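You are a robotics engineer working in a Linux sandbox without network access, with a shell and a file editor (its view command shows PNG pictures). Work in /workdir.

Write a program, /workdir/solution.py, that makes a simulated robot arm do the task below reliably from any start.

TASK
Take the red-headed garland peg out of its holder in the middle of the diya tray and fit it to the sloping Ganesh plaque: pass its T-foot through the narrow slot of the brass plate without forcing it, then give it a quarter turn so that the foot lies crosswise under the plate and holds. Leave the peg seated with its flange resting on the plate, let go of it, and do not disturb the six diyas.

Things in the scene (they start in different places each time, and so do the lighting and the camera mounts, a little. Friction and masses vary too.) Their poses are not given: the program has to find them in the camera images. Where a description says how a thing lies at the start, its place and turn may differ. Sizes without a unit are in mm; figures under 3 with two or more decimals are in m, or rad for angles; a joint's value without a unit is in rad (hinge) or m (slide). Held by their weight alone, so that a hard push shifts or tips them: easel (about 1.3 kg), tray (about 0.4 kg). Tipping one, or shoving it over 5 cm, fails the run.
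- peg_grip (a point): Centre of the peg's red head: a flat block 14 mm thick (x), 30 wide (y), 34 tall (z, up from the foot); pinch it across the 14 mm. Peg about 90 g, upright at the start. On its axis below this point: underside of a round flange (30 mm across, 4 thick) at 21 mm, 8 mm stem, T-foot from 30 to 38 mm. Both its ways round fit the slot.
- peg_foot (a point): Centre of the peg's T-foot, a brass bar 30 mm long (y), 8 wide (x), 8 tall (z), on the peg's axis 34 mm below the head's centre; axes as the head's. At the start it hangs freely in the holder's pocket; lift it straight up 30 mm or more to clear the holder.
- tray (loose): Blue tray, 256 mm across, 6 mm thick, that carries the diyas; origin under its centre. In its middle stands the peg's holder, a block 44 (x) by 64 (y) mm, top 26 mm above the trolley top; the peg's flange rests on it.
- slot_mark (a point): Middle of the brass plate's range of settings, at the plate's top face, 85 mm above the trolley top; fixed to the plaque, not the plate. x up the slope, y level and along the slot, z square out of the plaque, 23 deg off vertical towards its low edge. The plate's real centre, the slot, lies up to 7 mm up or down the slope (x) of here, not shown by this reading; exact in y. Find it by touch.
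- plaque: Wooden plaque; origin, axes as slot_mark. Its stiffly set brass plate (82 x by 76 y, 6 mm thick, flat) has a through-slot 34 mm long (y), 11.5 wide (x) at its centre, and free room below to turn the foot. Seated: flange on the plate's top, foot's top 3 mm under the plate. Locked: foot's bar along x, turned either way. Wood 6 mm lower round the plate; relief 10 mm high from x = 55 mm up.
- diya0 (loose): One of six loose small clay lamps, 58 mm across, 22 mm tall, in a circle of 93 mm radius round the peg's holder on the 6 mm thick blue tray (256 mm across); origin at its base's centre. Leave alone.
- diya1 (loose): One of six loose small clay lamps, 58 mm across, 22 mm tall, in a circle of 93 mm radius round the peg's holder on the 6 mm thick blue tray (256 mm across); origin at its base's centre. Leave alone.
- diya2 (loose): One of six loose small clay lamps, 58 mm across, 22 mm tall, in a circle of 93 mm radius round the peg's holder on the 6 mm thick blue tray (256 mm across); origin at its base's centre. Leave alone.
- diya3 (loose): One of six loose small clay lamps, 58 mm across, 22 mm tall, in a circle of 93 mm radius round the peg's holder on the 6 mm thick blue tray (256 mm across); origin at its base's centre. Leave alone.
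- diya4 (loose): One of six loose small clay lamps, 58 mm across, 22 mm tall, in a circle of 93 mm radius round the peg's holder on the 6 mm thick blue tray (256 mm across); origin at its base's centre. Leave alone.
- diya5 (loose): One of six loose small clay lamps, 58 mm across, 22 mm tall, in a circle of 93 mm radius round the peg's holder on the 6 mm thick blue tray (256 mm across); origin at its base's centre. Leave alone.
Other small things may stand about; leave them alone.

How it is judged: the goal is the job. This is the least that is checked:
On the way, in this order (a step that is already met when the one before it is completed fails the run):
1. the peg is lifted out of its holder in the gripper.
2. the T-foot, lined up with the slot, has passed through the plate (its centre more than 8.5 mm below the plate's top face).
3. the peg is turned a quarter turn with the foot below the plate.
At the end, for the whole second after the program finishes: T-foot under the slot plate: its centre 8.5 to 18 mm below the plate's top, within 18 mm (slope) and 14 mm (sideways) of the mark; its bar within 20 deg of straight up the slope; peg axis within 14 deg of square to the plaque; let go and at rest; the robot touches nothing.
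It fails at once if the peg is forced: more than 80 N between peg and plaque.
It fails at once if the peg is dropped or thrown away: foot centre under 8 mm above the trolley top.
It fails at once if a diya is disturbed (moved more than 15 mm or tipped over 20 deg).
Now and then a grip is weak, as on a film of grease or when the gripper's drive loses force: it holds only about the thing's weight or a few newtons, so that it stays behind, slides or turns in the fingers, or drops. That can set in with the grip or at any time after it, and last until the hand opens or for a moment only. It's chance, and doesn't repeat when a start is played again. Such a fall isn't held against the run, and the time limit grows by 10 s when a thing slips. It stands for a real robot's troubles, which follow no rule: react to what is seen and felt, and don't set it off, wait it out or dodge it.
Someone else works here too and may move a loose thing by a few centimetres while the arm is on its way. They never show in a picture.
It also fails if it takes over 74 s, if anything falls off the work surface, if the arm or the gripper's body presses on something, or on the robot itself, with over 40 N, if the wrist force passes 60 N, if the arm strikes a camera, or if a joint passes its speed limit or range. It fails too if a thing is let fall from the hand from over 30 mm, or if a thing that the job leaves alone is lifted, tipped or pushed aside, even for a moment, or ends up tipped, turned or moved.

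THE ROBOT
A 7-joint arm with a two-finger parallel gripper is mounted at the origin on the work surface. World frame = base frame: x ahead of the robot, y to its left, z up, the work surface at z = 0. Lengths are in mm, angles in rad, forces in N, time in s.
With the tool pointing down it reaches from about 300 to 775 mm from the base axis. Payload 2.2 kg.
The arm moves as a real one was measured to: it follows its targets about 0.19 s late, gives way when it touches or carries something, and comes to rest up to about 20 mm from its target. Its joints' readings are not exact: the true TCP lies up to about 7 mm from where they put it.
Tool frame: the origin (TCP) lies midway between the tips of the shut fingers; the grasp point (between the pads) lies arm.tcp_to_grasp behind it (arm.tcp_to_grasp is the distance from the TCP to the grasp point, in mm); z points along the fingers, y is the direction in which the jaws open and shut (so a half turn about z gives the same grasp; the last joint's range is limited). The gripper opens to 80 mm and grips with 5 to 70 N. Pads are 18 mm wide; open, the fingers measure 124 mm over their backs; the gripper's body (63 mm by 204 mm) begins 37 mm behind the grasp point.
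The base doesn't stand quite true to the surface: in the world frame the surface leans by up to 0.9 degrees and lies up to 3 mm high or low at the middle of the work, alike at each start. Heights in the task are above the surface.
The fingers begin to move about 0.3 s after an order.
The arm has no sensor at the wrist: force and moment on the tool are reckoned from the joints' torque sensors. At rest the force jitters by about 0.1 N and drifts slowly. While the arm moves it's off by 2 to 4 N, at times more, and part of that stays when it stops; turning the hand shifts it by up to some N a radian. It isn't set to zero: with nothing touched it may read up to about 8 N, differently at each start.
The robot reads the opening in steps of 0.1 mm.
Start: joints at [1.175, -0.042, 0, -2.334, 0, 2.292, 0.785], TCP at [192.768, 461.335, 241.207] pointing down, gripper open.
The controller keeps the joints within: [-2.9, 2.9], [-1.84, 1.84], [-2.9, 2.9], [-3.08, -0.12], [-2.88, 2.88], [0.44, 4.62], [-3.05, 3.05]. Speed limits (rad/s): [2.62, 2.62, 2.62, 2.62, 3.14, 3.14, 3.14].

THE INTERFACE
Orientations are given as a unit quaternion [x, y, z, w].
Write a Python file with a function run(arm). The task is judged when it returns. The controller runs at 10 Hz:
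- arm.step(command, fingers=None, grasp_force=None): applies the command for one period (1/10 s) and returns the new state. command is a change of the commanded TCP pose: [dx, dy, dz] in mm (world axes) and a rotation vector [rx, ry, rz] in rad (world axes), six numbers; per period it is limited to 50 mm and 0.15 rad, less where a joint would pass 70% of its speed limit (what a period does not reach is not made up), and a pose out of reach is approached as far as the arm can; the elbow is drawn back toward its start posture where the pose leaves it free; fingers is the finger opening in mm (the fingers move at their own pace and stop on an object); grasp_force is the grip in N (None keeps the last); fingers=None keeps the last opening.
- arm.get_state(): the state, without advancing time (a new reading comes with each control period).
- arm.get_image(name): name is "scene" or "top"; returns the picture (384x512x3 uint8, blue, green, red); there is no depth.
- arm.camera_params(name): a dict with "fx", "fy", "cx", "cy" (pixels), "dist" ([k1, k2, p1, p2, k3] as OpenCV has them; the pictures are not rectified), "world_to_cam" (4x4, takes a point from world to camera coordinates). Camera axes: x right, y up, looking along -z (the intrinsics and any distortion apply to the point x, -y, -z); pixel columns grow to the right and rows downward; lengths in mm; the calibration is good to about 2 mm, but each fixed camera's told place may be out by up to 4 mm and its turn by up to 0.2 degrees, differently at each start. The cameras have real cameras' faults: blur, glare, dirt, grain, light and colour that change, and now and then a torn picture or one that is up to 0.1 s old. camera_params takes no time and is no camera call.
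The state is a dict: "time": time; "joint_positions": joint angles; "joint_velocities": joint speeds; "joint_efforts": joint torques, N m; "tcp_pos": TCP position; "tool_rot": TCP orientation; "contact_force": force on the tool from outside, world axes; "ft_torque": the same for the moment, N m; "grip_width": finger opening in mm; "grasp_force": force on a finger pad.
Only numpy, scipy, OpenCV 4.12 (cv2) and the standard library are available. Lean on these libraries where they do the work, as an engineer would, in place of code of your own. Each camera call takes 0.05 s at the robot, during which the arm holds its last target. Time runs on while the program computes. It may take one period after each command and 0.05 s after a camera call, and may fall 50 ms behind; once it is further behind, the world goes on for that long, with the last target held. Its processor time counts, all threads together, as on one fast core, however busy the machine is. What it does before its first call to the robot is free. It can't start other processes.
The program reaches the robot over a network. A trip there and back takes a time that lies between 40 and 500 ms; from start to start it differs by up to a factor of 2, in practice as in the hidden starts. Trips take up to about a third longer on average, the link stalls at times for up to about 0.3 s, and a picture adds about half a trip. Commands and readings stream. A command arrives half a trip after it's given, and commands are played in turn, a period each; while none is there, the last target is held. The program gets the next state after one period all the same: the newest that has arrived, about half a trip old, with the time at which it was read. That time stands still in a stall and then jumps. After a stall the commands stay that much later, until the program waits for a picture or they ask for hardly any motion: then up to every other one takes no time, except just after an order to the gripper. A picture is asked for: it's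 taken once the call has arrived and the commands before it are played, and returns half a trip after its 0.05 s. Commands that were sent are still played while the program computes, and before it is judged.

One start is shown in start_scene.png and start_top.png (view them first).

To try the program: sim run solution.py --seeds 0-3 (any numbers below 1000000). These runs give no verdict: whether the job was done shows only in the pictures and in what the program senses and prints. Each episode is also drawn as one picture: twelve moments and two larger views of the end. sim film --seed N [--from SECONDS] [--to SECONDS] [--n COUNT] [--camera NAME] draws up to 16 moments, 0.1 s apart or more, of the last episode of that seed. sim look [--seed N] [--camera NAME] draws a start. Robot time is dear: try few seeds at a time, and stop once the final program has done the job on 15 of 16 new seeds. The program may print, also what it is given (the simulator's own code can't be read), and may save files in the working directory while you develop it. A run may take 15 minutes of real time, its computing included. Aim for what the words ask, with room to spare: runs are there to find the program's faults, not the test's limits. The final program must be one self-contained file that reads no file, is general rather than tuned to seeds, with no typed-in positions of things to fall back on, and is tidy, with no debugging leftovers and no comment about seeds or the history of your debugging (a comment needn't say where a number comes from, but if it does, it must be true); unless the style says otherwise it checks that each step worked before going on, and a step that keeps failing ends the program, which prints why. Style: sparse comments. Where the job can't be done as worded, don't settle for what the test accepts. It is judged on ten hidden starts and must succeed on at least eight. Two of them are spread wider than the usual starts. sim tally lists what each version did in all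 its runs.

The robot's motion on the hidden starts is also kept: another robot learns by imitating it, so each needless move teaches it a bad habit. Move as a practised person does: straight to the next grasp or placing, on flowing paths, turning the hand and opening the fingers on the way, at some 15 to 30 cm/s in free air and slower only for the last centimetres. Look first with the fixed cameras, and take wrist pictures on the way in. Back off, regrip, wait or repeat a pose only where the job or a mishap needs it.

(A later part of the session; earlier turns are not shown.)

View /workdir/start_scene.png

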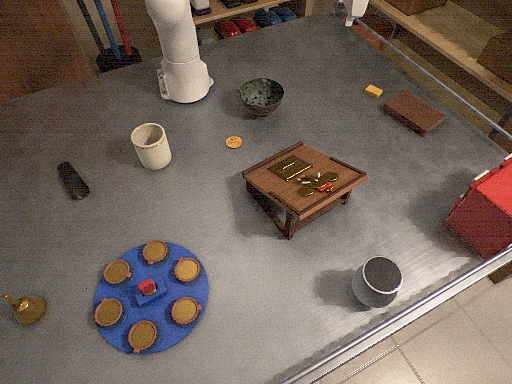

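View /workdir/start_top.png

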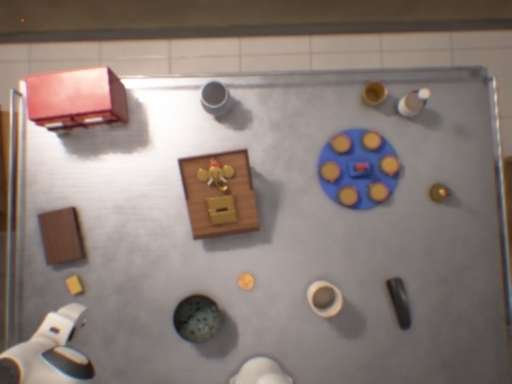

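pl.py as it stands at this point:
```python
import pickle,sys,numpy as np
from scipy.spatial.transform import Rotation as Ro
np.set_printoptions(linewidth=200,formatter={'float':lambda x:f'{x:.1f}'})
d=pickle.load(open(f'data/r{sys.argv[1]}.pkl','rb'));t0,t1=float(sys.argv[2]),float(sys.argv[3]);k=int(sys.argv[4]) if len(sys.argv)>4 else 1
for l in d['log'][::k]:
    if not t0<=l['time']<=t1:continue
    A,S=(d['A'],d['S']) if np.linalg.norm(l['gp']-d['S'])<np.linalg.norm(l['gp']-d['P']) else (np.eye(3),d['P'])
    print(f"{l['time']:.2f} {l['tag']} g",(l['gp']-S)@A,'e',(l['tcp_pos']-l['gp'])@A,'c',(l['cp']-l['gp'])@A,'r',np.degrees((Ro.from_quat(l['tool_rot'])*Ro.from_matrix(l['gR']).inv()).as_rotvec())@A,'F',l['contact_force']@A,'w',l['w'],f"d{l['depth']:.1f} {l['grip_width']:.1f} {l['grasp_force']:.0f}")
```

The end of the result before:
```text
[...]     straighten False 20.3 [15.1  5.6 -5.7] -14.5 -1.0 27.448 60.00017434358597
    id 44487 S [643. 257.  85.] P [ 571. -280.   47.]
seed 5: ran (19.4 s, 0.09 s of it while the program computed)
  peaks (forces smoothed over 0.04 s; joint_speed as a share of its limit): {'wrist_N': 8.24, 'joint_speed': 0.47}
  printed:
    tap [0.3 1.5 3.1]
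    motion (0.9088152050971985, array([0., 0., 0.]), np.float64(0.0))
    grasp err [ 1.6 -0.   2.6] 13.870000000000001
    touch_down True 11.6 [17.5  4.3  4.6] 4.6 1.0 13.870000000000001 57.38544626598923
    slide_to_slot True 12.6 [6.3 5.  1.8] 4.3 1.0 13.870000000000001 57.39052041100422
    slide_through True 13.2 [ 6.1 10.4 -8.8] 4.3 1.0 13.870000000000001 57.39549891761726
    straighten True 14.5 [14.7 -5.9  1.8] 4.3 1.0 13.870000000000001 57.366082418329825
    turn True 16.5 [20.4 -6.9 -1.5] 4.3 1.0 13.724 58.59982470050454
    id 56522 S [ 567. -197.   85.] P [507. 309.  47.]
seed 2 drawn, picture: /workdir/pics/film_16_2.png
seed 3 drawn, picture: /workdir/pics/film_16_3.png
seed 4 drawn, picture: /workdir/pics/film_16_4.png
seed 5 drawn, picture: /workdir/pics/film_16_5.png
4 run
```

```bash
cd /workdir; sim film --seed 4 --from 4.5 --to 11 --n 12; python3 pl.py 44487 4.5 11.5 2; echo; python3 pl.py 56522 10.2 19; for k in 50772 15324; do python3 pl.py $k 7.5 12 3|cut -c1-70; done
```

View /workdir/pics/film_16_4.png

```text
picture: /workdir/pics/part_0_4.png
4.63 tap g [0.0 0.0 30.2] e [0.3 2.9 4.5] c [6.6 -3.8 -3.4] r [0.2 -0.2 -0.7] F [-2.5 1.0 0.5] w None d0.0 0.4 0
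4.83 tap g [0.0 0.0 27.2] e [0.3 2.3 1.9] c [6.5 -4.5 -3.4] r [0.4 -0.3 -0.5] F [-2.3 1.1 1.6] w None d0.0 0.4 0
5.03 tap g [0.0 0.0 24.2] e [0.3 1.2 2.0] c [6.3 -4.9 -3.3] r [0.4 -0.3 -0.0] F [-2.2 2.4 0.5] w None d0.0 0.4 0
5.23 tap g [0.0 0.0 21.2] e [0.2 0.4 2.5] c [6.4 -4.9 -3.3] r [0.4 -0.3 0.5] F [-2.1 1.6 0.6] w None d0.0 0.4 0
5.43 tap g [0.0 0.0 18.2] e [1.1 -0.7 5.3] c [6.6 -4.3 -3.1] r [0.3 -0.4 1.0] F [-3.6 3.2 4.0] w None d0.0 0.4 2
5.63 tap g [0.0 0.0 21.4] e [1.7 -1.2 2.0] c [6.0 -3.9 4.6] r [0.3 -0.5 1.3] F [-4.0 2.9 4.4] w None d0.0 0.4 2
5.83 tap g [0.0 0.0 46.2] e [2.4 -1.2 -22.8] c [-5.3 0.2 -3.5] r [0.1 -0.4 1.0] F [-4.6 2.9 4.4] w None d0.0 0.4 2
6.03 tap g [0.0 0.0 69.8] e [2.5 -1.5 -46.1] c [-5.6 0.7 -2.9] r [-0.3 -0.2 0.7] F [-2.9 2.7 -1.3] w None d0.0 1.2 0
6.23 tap g [0.0 0.0 82.6] e [0.8 -1.8 -47.9] c [-5.6 1.0 -1.6] r [-0.3 0.5 0.5] F [-2.3 0.9 -1.6] w None d0.0 18.7 0
6.43 tap g [0.0 0.0 89.5] e [2.0 -2.2 -29.6] c [-5.8 1.3 2.3] r [-0.1 0.3 0.5] F [-3.5 0.6 -2.2] w None d0.0 38.4 0
6.63 tap g [0.0 0.0 93.2] e [2.4 -2.0 -16.3] c [-6.3 1.8 6.3] r [0.0 0.2 0.4] F [-2.3 -0.6 -1.3] w None d0.0 41.9 0
7.08 down g [0.0 0.0 78.8] e [2.1 -1.2 12.6] c [-4.2 2.5 -1.3] r [0.2 0.1 0.3] F [-2.1 -0.1 -1.1] w None d0.0 42.0 0
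7.28 down g [0.0 0.0 59.6] e [-2.6 2.5 24.0] c [-4.0 3.2 -2.9] r [0.7 0.6 0.2] F [-0.7 1.0 1.4] w None d0.0 42.0 0
7.48 down g [0.0 0.0 40.5] e [-4.9 5.0 23.4] c [-4.8 1.6 -4.3] r [0.9 0.8 0.2] F [-3.6 1.0 0.2] w None d0.0 42.0 0
7.68 down g [0.0 0.0 21.3] e [-6.4 4.1 19.8] c [-1.6 0.2 -2.2] r [0.9 0.9 0.1] F [-3.3 0.2 0.1] w None d0.0 42.0 0
7.88 down g [0.0 0.0 7.4] e [-6.0 2.9 15.9] c [4.8 -2.4 2.4] r [0.6 0.5 0.2] F [-5.7 2.1 17.6] w None d0.0 42.0 10
8.08 down g [0.0 0.0 0.1] e [-2.1 -0.7 22.9] c [5.9 -2.9 1.4] r [0.1 -0.5 0.2] F [-5.2 2.5 7.3] w None d0.0 42.0 4
8.28 down g [0.0 0.0 -3.8] e [1.2 -5.0 26.0] c [6.3 -2.0 -2.4] r [-0.4 -1.1 0.2] F [-5.1 1.4 11.2] w None d0.0 42.0 6
8.48 down g [0.0 0.0 -3.8] e [4.2 -9.1 23.4] c [6.7 1.2 -8.0] r [-0.8 -1.6 0.2] F [-4.3 -0.3 14.5] w None d0.0 42.0 7
8.68 down g [0.0 0.0 -3.8] e [7.9 -10.1 22.6] c [6.3 5.8 -10.2] r [-1.1 -1.9 0.2] F [-3.6 -3.9 14.7] w None d0.0 42.0 7
8.88 down g [0.0 0.0 -3.8] e [9.6 -9.1 22.0] c [2.9 10.4 -11.9] r [-1.2 -1.9 0.0] F [-3.5 -5.2 15.9] w None d0.0 42.0 8
9.08 down g [0.0 0.0 -3.8] e [10.5 -4.8 19.3] c [-2.0 13.5 -14.2] r [-0.9 -1.8 0.1] F [-1.9 -5.3 11.6] w None d0.0 42.0 5
9.28 down g [0.0 0.0 -3.8] e [2.0 9.1 -3.2] c [-6.9 14.0 -16.0] r [0.4 0.2 0.4] F [-3.8 -0.8 -1.3] w None d0.0 42.0 0
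9.48 grip g [0.0 0.0 -3.8] e [-1.0 12.8 -10.7] c [-7.2 14.0 -15.9] r [0.8 0.8 0.3] F [-3.4 1.9 7.8] w None d0.0 42.0 3
9.68 grip g [0.0 0.0 -3.8] e [-1.1 12.6 -10.7] c [-7.2 14.0 -15.9] r [0.9 0.8 0.3] F [-0.4 -0.2 4.5] w None d0.0 40.4 2
9.88 grip g [0.0 0.0 -3.8] e [-1.6 11.7 -10.8] c [-7.2 14.0 -15.9] r [0.9 0.8 0.2] F [-1.6 0.6 4.9] w None d0.0 27.4 60
10.08 lift g [-0.0 0.0 13.9] e [-1.6 11.6 -28.5] c [-13.0 8.0 -7.3] r [0.9 0.7 0.3] F [-1.7 2.0 2.7] w [19.8 -538.6 -99.4] d4.5 27.4 60
10.28 lift g [0.0 0.0 55.3] e [-4.0 10.1 -65.6] c [-11.6 7.0 -5.7] r [1.0 1.4 0.2] F [-2.8 1.6 -3.2] w [19.5 -540.8 -94.4] d4.5 27.4 60
10.48 lift g [0.6 8.1 108.7] e [-3.2 -2.0 -87.4] c [-10.5 6.1 -4.6] r [1.0 1.7 -0.0] F [-2.8 0.7 -3.4] w [34.0 -544.2 -66.3] d4.5 27.3 60
10.68 lift g [4.1 56.4 134.5] e [-2.4 -48.8 -55.4] c [-1.8 8.8 -2.0] r [1.0 2.8 -2.1] F [-3.9 -0.7 -1.8] w [60.4 -541.6 -14.9] d4.5 27.3 60
10.88 lift g [8.1 110.6 145.9] e [3.9 -65.2 -23.1] c [-1.0 8.9 -1.4] r [1.1 3.6 -4.0] F [-2.5 0.4 -1.1] w [78.8 -502.3 24.2] d4.5 27.3 60
11.08 lift g [12.1 165.6 152.0] e [6.9 -59.8 -14.0] c [-1.2 8.5 -0.9] r [0.9 5.2 -5.1] F [-1.8 -0.6 -0.8] w [78.3 -442.3 40.5] d4.5 27.3 60
11.28 lift g [16.1 220.9 155.2] e [6.3 -58.1 -13.2] c [-1.5 8.1 -0.4] r [0.3 6.2 -6.1] F [-3.1 -1.2 -1.4] w [71.8 -386.3 47.2] d4.5 27.3 60
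11.48 lift g [63.3 -265.5 101.9] e [13.6 -53.9 -17.7] c [-3.5 6.8 1.5] r [-4.1 6.3 -6.1] F [-4.5 -1.4 -1.9] w [64.8 -330.5 53.8] d4.5 27.3 60

10.28 lift g [17.0 -2.8 80.4] e [-12.8 28.9 33.0] c [5.7 -4.4 -0.2] r [0.1 0.3 -1.7] F [-1.7 -0.4 -1.7] w [4.2 32.0 79.2] d4.5 13.9 57
10.38 lift g [17.0 -2.8 69.0] e [-7.2 8.4 37.9] c [5.5 -4.8 -0.1] r [0.0 -0.0 -1.6] F [-1.1 -1.3 -0.7] w [9.9 11.4 72.8] d4.5 13.9 57
10.47 lift g [17.0 -2.8 60.8] e [-5.0 -2.2 34.9] c [5.2 -5.0 -0.0] r [-0.2 -0.3 -1.6] F [-1.1 -1.3 -0.5] w [12.3 0.7 61.5] d4.5 13.9 57
10.58 lift g [17.0 -2.8 54.8] e [-5.3 -3.9 25.7] c [5.7 -2.5 -0.5] r [-0.1 0.0 -1.1] F [-1.4 -2.3 -1.4] w [11.8 -0.9 46.3] d4.5 13.9 57
10.68 lift g [17.0 -2.8 50.5] e [-5.9 -3.4 17.4] c [6.4 0.7 -1.4] r [0.0 0.3 -0.6] F [-2.1 -1.3 -0.9] w [11.0 -0.3 33.8] d4.5 13.9 57
10.78 lift g [17.0 -2.8 47.4] e [-5.8 -2.3 11.7] c [6.6 0.9 -2.2] r [0.2 0.5 -0.1] F [-2.5 -2.1 1.3] w [10.9 0.8 25.0] d4.5 13.9 57
10.88 lift g [17.0 -2.8 45.1] e [-4.9 -0.3 7.2] c [7.0 1.2 -2.9] r [0.3 0.6 0.4] F [-1.9 -2.3 -0.3] w [11.7 2.8 18.2] d4.5 13.9 57
10.98 h_down g [17.0 -2.8 43.5] e [-3.6 1.4 3.9] c [7.4 1.3 -3.0] r [0.3 0.6 0.8] F [-2.5 -1.4 -0.5] w [12.9 4.6 13.3] d4.5 13.9 57
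11.08 h_down g [17.0 -2.8 41.9] e [-2.6 2.0 2.5] c [7.8 1.2 -3.0] r [0.3 0.5 0.8] F [-1.9 -1.6 -1.2] w [14.0 5.2 10.3] d4.5 13.9 57
11.18 h_down g [17.0 -2.8 40.3] e [-1.8 2.0 2.2] c [8.1 1.0 -3.0] r [0.2 0.5 0.8] F [-2.5 -1.4 -1.4] w [14.9 5.2 8.4] d4.5 13.9 57
11.28 h_down g [17.0 -2.8 38.7] e [-1.2 1.9 2.1] c [8.3 0.8 -2.9] r [0.2 0.4 0.6] F [-2.0 -1.5 -1.0] w [15.5 5.1 6.7] d4.5 13.9 57
11.38 h_down g [17.0 -2.8 37.1] e [-0.7 1.7 2.3] c [8.4 0.6 -2.9] r [0.2 0.3 0.5] F [-2.3 -0.8 -1.9] w [16.1 4.8 5.3] d4.5 13.9 57
11.47 h_down g [17.0 -2.8 35.5] e [-0.3 1.4 3.0] c [8.5 0.4 -2.9] r [0.1 0.1 0.3] F [-3.2 -0.3 3.0] w [16.6 4.5 4.4] d4.5 13.9 57
11.57 h_down g [17.0 -2.8 33.9] e [0.5 1.3 4.8] c [8.5 0.2 -2.9] r [0.1 -0.0 0.0] F [-3.4 -0.2 1.5] w [17.5 4.3 4.6] d4.5 13.9 57
11.68 o_slot g [14.0 -2.8 38.7] e [3.9 1.1 -0.2] c [1.5 1.9 -4.0] r [0.1 -0.2 -0.2] F [-3.5 -0.1 3.8] w [18.0 4.2 4.4] d4.5 13.9 57
11.78 o_slot g [12.5 -2.8 38.6] e [5.8 0.9 -0.0] c [1.6 1.9 -3.8] r [0.1 -0.3 -0.4] F [-4.7 -0.3 3.8] w [18.5 3.9 4.4] d4.4 13.9 57
11.88 o_slot g [11.0 -2.8 38.5] e [7.0 1.0 0.1] c [1.6 1.9 -3.5] r [0.0 -0.4 -0.4] F [-3.2 -1.1 2.0] w [18.2 4.0 4.6] d4.0 13.9 57
11.97 o_slot g [9.5 -2.8 38.5] e [7.7 0.9 0.1] c [1.6 1.9 -3.3] r [0.0 -0.5 -0.5] F [-2.1 -0.5 2.9] w [17.5 3.9 4.5] d3.9 13.9 57
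12.08 o_slot g [8.0 -2.8 38.5] e [7.8 0.9 0.1] c [1.6 1.9 -3.3] r [-0.0 -0.6 -0.7] F [-1.3 -0.7 1.1] w [16.2 3.9 4.5] d3.8 13.9 57
12.18 o_slot g [6.5 -2.8 38.5] e [7.7 1.0 -0.0] c [1.6 1.9 -3.3] r [0.0 -0.6 -0.8] F [-0.9 -1.2 0.8] w [14.6 4.0 4.4] d3.8 13.9 57
12.28 o_slot g [5.0 -2.8 38.5] e [7.6 1.1 -0.1] c [1.6 1.9 -3.6] r [0.0 -0.6 -1.0] F [-0.7 -2.2 1.2] w [13.0 4.1 4.3] d4.1 13.9 57
12.38 o_slot g [3.5 -2.8 38.5] e [7.4 1.3 -0.2] c [1.6 1.9 -3.8] r [0.0 -0.7 -1.2] F [-0.5 -1.4 0.9] w [11.4 4.3 4.2] d4.3 13.9 57
12.47 o_slot g [2.0 -2.8 38.3] e [7.3 1.5 -0.3] c [1.3 1.9 -4.3] r [0.0 -0.7 -1.4] F [0.0 -1.0 -2.1] w [9.9 4.5 3.9] d4.5 13.9 57
12.58 o_slot g [0.5 -2.8 38.0] e [5.4 2.0 -2.0] c [0.7 1.8 -5.5] r [0.0 -0.5 -1.5] F [-1.0 -2.2 -0.1] w [6.3 5.0 1.8] d5.1 13.9 57
12.68 hrough g [5.3 -1.3 36.0] e [-0.2 1.0 -1.7] c [5.5 -2.3 -9.3] r [0.1 -0.6 -1.6] F [0.7 -3.0 0.1] w [5.7 5.6 0.2] d5.7 13.9 57
12.78 hrough g [5.3 0.2 34.3] e [-0.3 -0.3 -1.3] c [6.4 1.4 -10.2] r [0.1 -0.6 -1.6] F [0.1 -1.5 1.5] w [5.6 5.7 -1.1] d6.1 13.9 57
12.88 hrough g [5.3 1.7 33.1] e [0.2 -2.2 -1.7] c [6.7 -0.5 -9.8] r [0.1 -0.5 -1.6] F [-2.7 0.6 8.1] w [6.0 5.4 -2.8] d6.4 13.9 57
12.98 hrough g [5.3 3.2 31.4] e [1.1 -1.7 -0.6] c [7.4 -1.4 -8.8] r [0.2 -0.6 -1.6] F [-1.5 -1.9 -0.1] w [7.0 7.4 -3.3] d5.9 13.9 57
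13.07 hrough g [5.4 4.7 30.8] e [0.3 -1.3 -2.5] c [7.4 -1.4 -8.4] r [0.2 -0.4 -1.8] F [-1.7 -1.9 -1.1] w [6.2 9.3 -5.8] d5.5 13.9 57
13.18 hrough g [5.4 6.2 28.4] e [0.3 -1.7 -3.0] c [8.6 -0.7 -8.6] r [0.1 -0.3 -1.9] F [-2.0 -2.8 -1.5] w [6.1 10.4 -8.8] d6.1 13.9 57
13.28 ighten g [5.4 5.6 25.3] e [0.4 -0.1 -2.0] c [8.4 0.0 -8.3] r [-0.4 -0.3 -1.9] F [-1.6 -3.3 -1.6] w [5.7 1.5 9.7] d5.0 13.9 57
13.38 ighten g [5.4 4.1 23.5] e [0.6 2.8 -1.6] c [11.5 0.5 -5.2] r [-1.3 -0.3 -1.8] F [-3.2 -3.1 5.3] w [6.0 3.0 8.2] d5.0 13.9 57
13.48 ighten g [5.4 2.3 22.0] e [2.0 4.7 0.1] c [15.7 1.2 -1.1] r [-2.6 -0.4 -1.3] F [-3.7 -3.1 0.1] w [7.4 3.2 8.4] d5.0 13.9 57
13.57 ighten g [5.6 0.6 22.1] e [3.8 6.9 -0.7] c [14.7 1.1 -1.3] r [-3.9 -0.6 -1.1] F [-5.3 -1.6 5.5] w [9.4 3.8 7.8] d5.0 13.9 57
13.68 ighten g [6.3 -0.4 21.8] e [5.5 7.6 -1.7] c [15.7 1.0 -0.9] r [-4.8 -0.8 -1.0] F [-4.2 -1.9 6.7] w [11.9 3.8 6.3] d5.0 13.9 57
13.78 ighten g [7.5 -0.9 20.4] e [5.8 7.2 -1.4] c [15.5 0.4 -0.7] r [-5.2 -0.9 -1.0] F [-3.2 0.1 5.5] w [13.5 3.3 5.1] d5.0 13.9 57
13.88 ighten g [8.9 -1.5 19.3] e [5.4 6.8 -1.1] c [14.1 -0.8 -0.9] r [-5.3 -1.0 -1.0] F [-3.7 -0.3 6.2] w [14.4 2.8 4.3] d5.0 13.9 57
13.97 ighten g [10.1 -1.9 18.4] e [5.0 6.0 -0.9] c [11.9 -2.2 -1.5] r [-5.1 -1.2 -0.9] F [-4.2 0.0 8.3] w [15.3 2.1 3.5] d5.0 13.9 57
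14.07 ighten g [11.2 -2.3 17.7] e [4.0 4.5 -0.4] c [10.8 -2.9 -1.8] r [-4.6 -1.3 -0.9] F [-2.6 -1.4 -0.2] w [15.6 0.7 3.2] d5.0 13.9 57
14.18 ighten g [12.1 -2.6 17.4] e [2.2 1.7 -0.6] c [9.0 -3.0 -3.5] r [-4.0 -1.1 -1.0] F [-2.6 0.2 -0.4] w [14.5 -1.9 2.6] d5.0 13.9 57
14.28 ighten g [12.4 -2.6 16.8] e [1.8 -1.0 -0.4] c [6.5 -2.7 -6.2] r [-2.9 -0.9 -1.0] F [-1.9 -0.4 -0.8] w [14.4 -4.4 2.2] d5.0 13.9 57
14.38 ighten g [12.5 -2.6 16.4] e [1.9 -2.6 -0.3] c [5.4 -2.4 -8.0] r [-1.9 -0.7 -1.0] F [-3.1 -0.1 1.9] w [14.6 -5.7 1.9] d5.5 13.9 57
14.48 ighten g [12.7 -2.6 16.1] e [1.8 -2.9 -0.1] c [4.6 -2.0 -9.2] r [-1.3 -0.7 -1.0] F [-3.2 -0.6 3.6] w [14.7 -5.9 1.8] d5.9 13.9 57
14.57 turn g [12.8 -2.6 16.0] e [1.7 -2.9 -0.0] c [4.6 -0.9 -8.1] r [-1.1 -0.7 -0.1] F [-3.7 -1.0 5.1] w [14.7 -5.9 1.8] d4.5 13.9 57
14.68 turn g [12.9 -2.6 16.0] e [1.6 -3.0 -0.1] c [4.7 -2.7 -7.2] r [-1.1 -0.6 1.9] F [-4.0 -1.3 6.3] w [14.7 -5.9 1.8] d4.5 13.9 57
14.78 turn g [13.0 -2.6 16.0] e [1.7 -3.4 0.0] c [5.5 -2.9 -5.9] r [-1.0 -0.6 4.4] F [-3.6 -1.2 7.2] w [14.9 -6.2 1.8] d4.5 13.9 57
14.88 turn g [13.1 -2.6 16.0] e [1.7 -4.2 -0.0] c [6.7 -3.1 -4.0] r [-0.9 -0.6 7.8] F [-2.4 -0.8 6.3] w [15.0 -7.1 1.8] d4.5 13.7 58
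14.98 turn g [13.2 -2.6 16.0] e [2.0 -5.2 -0.0] c [7.5 -3.2 -2.4] r [-0.7 -0.7 10.8] F [-4.2 -1.2 9.3] w [15.4 -8.0 1.7] d4.5 13.7 59
15.07 turn g [13.4 -2.6 15.9] e [2.2 -5.6 -0.1] c [7.2 -3.0 -2.5] r [-0.6 -0.7 13.7] F [-3.5 -0.8 7.5] w [15.8 -8.4 1.6] d4.5 13.7 59
15.18 turn g [13.7 -2.6 15.8] e [2.3 -6.1 -0.3] c [7.5 -2.9 -2.4] r [-0.6 -0.7 15.3] F [-4.4 -0.3 7.1] w [16.2 -8.9 1.3] d4.5 13.7 59
15.26 turn g [14.0 -2.6 15.5] e [2.3 -6.4 -0.2] c [8.9 -3.2 -1.9] r [-0.6 -0.7 18.2] F [-3.4 0.2 6.6] w [16.5 -9.2 1.0] d4.5 13.7 59
15.26 turn g [14.3 -2.6 15.2] e [2.0 -6.4 -0.0] c [10.0 -3.3 -1.5] r [-0.6 -0.7 25.7] F [-3.4 0.2 6.6] w [16.5 -9.2 1.0] d4.5 13.7 59
15.47 turn g [14.5 -2.6 15.2] e [2.8 -6.2 -0.7] c [10.0 -3.3 -1.5] r [-0.7 -0.8 19.7] F [-4.1 -2.0 5.4] w [17.5 -9.0 0.3] d4.5 13.7 59
15.58 turn g [15.0 -2.6 14.5] e [2.8 -6.0 -0.3] c [10.2 -2.9 -1.5] r [-0.7 -0.8 21.9] F [-2.8 -0.7 4.5] w [18.0 -8.7 0.0] d4.5 13.7 59
15.68 turn g [15.4 -2.6 14.2] e [2.7 -6.2 -0.3] c [10.3 -2.7 -1.4] r [-0.7 -0.9 22.5] F [-3.2 -2.5 6.4] w [18.4 -9.0 -0.3] d4.5 13.7 59
15.78 turn g [15.9 -2.6 13.9] e [2.6 -6.3 -0.3] c [10.4 -2.5 -1.4] r [-0.8 -0.9 22.5] F [-2.3 -1.5 4.9] w [18.7 -9.1 -0.6] d4.5 13.7 59
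15.88 turn g [16.3 -2.6 13.6] e [2.6 -6.2 -0.2] c [10.4 -2.3 -1.4] r [-0.9 -1.0 21.1] F [-2.8 -1.5 5.6] w [19.1 -9.0 -0.8] d4.5 13.7 59
15.98 turn g [16.7 -2.6 13.4] e [2.5 -5.9 -0.2] c [10.5 -2.1 -1.3] r [-0.9 -1.0 18.5] F [-1.9 -3.0 4.9] w [19.5 -8.7 -1.0] d4.5 13.7 59
16.08 turn g [17.1 -2.6 13.2] e [2.4 -5.6 -0.2] c [10.4 -1.9 -1.5] r [-0.9 -1.1 15.8] F [-2.1 -2.5 4.7] w [19.7 -8.4 -1.2] d4.5 13.7 59
16.18 turn g [17.4 -2.6 13.0] e [2.3 -5.2 -0.1] c [10.2 -1.6 -1.9] r [-0.9 -1.1 12.5] F [-1.7 -3.6 2.8] w [20.0 -8.0 -1.3] d4.5 13.7 59
16.27 turn g [17.7 -2.6 12.9] e [2.2 -4.8 -0.1] c [9.8 -1.4 -2.4] r [-0.9 -1.1 8.9] F [-1.7 -2.8 3.1] w [20.2 -7.7 -1.4] d4.5 13.7 59
16.38 turn g [18.0 -2.6 12.8] e [2.0 -4.5 -0.1] c [9.5 -1.2 -2.8] r [-0.8 -1.0 5.2] F [-2.3 -4.1 2.1] w [20.3 -7.3 -1.5] d4.5 13.7 59
16.48 turn g [18.3 -2.6 12.7] e [1.9 -4.1 -0.1] c [9.2 -1.1 -3.2] r [-0.7 -1.0 2.7] F [0.0 -4.6 3.2] w [20.4 -6.9 -1.5] d4.5 13.7 59
16.57 open g [18.3 -2.6 12.7] e [2.0 -3.9 -0.1] c [9.2 -1.0 1.3] r [-0.7 -1.0 1.3] F [-0.0 -3.5 3.5] w [20.5 -6.8 -1.6] d4.5 13.7 59
16.68 open g [18.3 -2.6 12.7] e [2.0 -4.0 -0.1] c [9.2 -1.0 1.3] r [-0.7 -1.0 0.7] F [-0.8 -2.7 4.2] w [20.5 -6.8 -1.6] d4.5 13.7 59
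16.77 open g [18.3 -2.6 12.7] e [2.0 -3.9 -0.1] c [9.2 -1.0 1.3] r [-0.7 -1.0 0.4] F [-1.0 -4.1 4.9] w [20.5 -6.7 -1.6] d4.5 13.7 59
16.88 open g [18.3 -2.6 12.7] e [2.0 -3.9 -0.1] c [9.2 -1.0 1.3] r [-0.7 -1.0 0.1] F [-1.4 -4.0 5.4] w [20.5 -6.7 -1.6] d4.5 13.7 59
16.98 open g [18.3 -2.6 12.7] e [2.2 -3.8 -0.1] c [9.2 -1.0 1.3] r [-0.7 -1.0 -0.0] F [0.5 -3.3 1.4] w [20.7 -6.6 -1.6] d4.5 17.1 0
17.08 open g [18.3 -2.6 12.7] e [3.5 -3.7 0.3] c [9.2 -1.0 1.3] r [-0.7 -1.1 -0.1] F [-0.5 -4.0 0.8] w [22.1 -6.5 -1.2] d4.5 27.0 0
17.18 open g [18.3 -2.6 17.8] e [4.3 -3.3 -4.7] c [-0.8 1.3 -0.5] r [-0.7 -1.1 -0.1] F [-0.0 -3.4 0.8] w [22.8 -6.1 -1.0] d4.5 36.1 0
17.27 open g [18.3 -2.6 28.6] e [4.6 -2.9 -15.4] c [-3.9 2.2 -1.3] r [-0.8 -1.1 -0.1] F [-0.2 -3.0 -0.0] w [23.2 -5.7 -1.0] d4.5 41.3 0
17.38 open g [18.3 -2.6 45.0] e [4.3 -2.0 -32.1] c [-4.0 2.3 -1.0] r [-0.7 -1.0 -0.1] F [0.4 -3.1 -0.0] w [22.9 -4.8 -1.3] d4.5 41.9 0
17.48 open g [18.3 -2.6 61.4] e [2.5 -0.6 -49.2] c [-4.1 2.4 -0.8] r [-0.4 -0.5 -0.0] F [0.5 -3.6 -1.7] w [20.9 -3.3 -2.0] d4.5 42.0 0
17.58 open g [18.3 -2.6 73.3] e [1.1 0.4 -58.3] c [-4.3 2.4 -0.6] r [-0.3 -0.2 0.1] F [0.7 -2.7 -3.4] w [19.5 -2.3 0.9] d4.5 42.0 0
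17.68 open g [18.3 -2.6 82.0] e [1.7 0.7 -58.1] c [-4.5 2.4 -0.4] r [-0.1 -0.1 0.1] F [-0.1 -2.2 -4.0] w [20.0 -2.0 9.6] d4.5 42.0 0
17.77 open g [18.3 -2.6 88.2] e [3.7 0.6 -49.6] c [-4.6 2.3 -0.0] r [0.0 -0.1 0.2] F [0.6 -3.2 -4.0] w [22.0 -2.1 24.4] d4.5 42.0 0
17.88 open g [18.3 -2.6 92.7] e [5.4 0.7 -36.8] c [-4.9 2.3 1.0] r [0.1 -0.2 0.3] F [2.6 -3.4 -2.1] w [23.7 -1.9 41.7] d4.5 42.0 0
7.74 down g [0.0 -0.0 7.4] e [-5.8 2.9 10.9] c [5.4 -1.9 1.5] r [0.7 0
8.04 down g [0.0 0.0 -2.2] e [-2.6 1.7 7.0] c [6.4 -2.1 0.6] r [0.4 -0
8.33 down g [0.0 0.0 -3.8] e [-1.2 1.1 0.8] c [6.7 -3.2 -0.7] r [0.2 -
8.64 grip g [0.0 0.0 -3.8] e [-0.4 0.2 -1.1] c [6.6 -3.2 -0.7] r [-0.1
8.94 grip g [0.0 0.0 -3.8] e [-0.1 0.0 -0.9] c [6.6 -3.2 -0.7] r [-0.1
9.24 lift g [-0.0 0.0 13.9] e [0.5 -0.3 -18.2] c [-3.0 -0.9 1.1] r [-0
9.53 lift g [0.0 0.0 83.1] e [1.2 -0.9 -72.6] c [-4.5 0.5 0.1] r [-0.2
9.83 lift g [-7.7 51.4 139.3] e [16.1 -45.8 -54.1] c [2.8 6.2 2.1] r [
10.13 lift g [-19.9 132.4 153.9] e [29.8 -83.4 -20.9] c [2.1 6.5 2.0] 
10.44 lift g [72.9 -147.6 98.1] e [41.4 -64.4 -27.9] c [-0.1 6.5 2.3] 
10.74 lift g [44.1 -70.0 107.7] e [35.8 -63.6 -20.4] c [-1.3 5.6 2.8] 
11.04 lift g [17.9 0.5 97.3] e [26.8 -60.4 1.8] c [-7.0 -1.6 -7.1] r [
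11.34 lift g [17.0 2.8 61.1] e [-7.3 -2.2 34.8] c [6.0 2.1 -0.4] r [0.
11.63 lift g [17.0 2.8 47.4] e [-5.6 -2.0 16.8] c [6.3 2.2 -2.4] r [-0
11.94 h_down g [17.0 2.8 43.4] e [-4.0 -0.3 1.7] c [7.5 2.6 -3.6] r [-
7.72 lift g [0.0 0.0 1.9] e [2.2 0.2 -6.5] c [2.8 1.7 3.3] r [0.2 -0.3
8.02 lift g [0.0 0.0 52.7] e [2.0 0.2 -56.6] c [-5.5 -3.2 -1.5] r [0.2
8.32 lift g [2.9 -22.3 125.5] e [-0.4 24.2 -90.4] c [-4.5 -5.4 -1.2] r
8.62 lift g [12.6 -98.6 149.8] e [-2.6 80.8 -33.9] c [0.8 -6.0 0.3] r 
8.93 lift g [1.8 199.3 127.7] e [-0.3 73.9 -11.8] c [0.4 -5.1 0.3] r [
9.22 lift g [7.9 118.4 125.2] e [-0.4 73.3 -7.1] c [-0.9 -4.1 0.8] r [
9.53 lift g [13.9 38.1 115.5] e [-4.6 73.2 2.2] c [-7.7 -3.3 -6.0] r [
9.82 lift g [17.0 -2.8 79.4] e [-11.2 37.8 35.6] c [5.4 -4.5 -0.2] r [
10.12 lift g [17.0 -2.8 54.6] e [-5.4 -3.0 32.8] c [6.0 -0.8 -0.8] r [
10.43 lift g [17.0 -2.8 45.1] e [-4.9 -0.3 9.7] c [6.9 0.6 -4.0] r [0.
10.72 h_down g [17.0 -2.8 41.7] e [-1.7 2.1 1.5] c [8.0 0.4 -4.1] r [0
11.03 h_down g [17.0 -2.8 36.9] e [0.4 1.0 6.4] c [8.2 -0.1 -4.0] r [0
11.32 o_slot g [10.8 -2.8 43.1] e [7.3 0.4 0.1] c [0.8 2.9 -5.2] r [-0
11.62 o_slot g [6.3 -2.8 43.1] e [9.1 0.7 0.2] c [0.2 2.9 -5.9] r [-0.
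11.92 o_slot g [1.8 -2.8 43.1] e [9.7 1.2 0.1] c [-0.8 2.8 -7.3] r [-0
```

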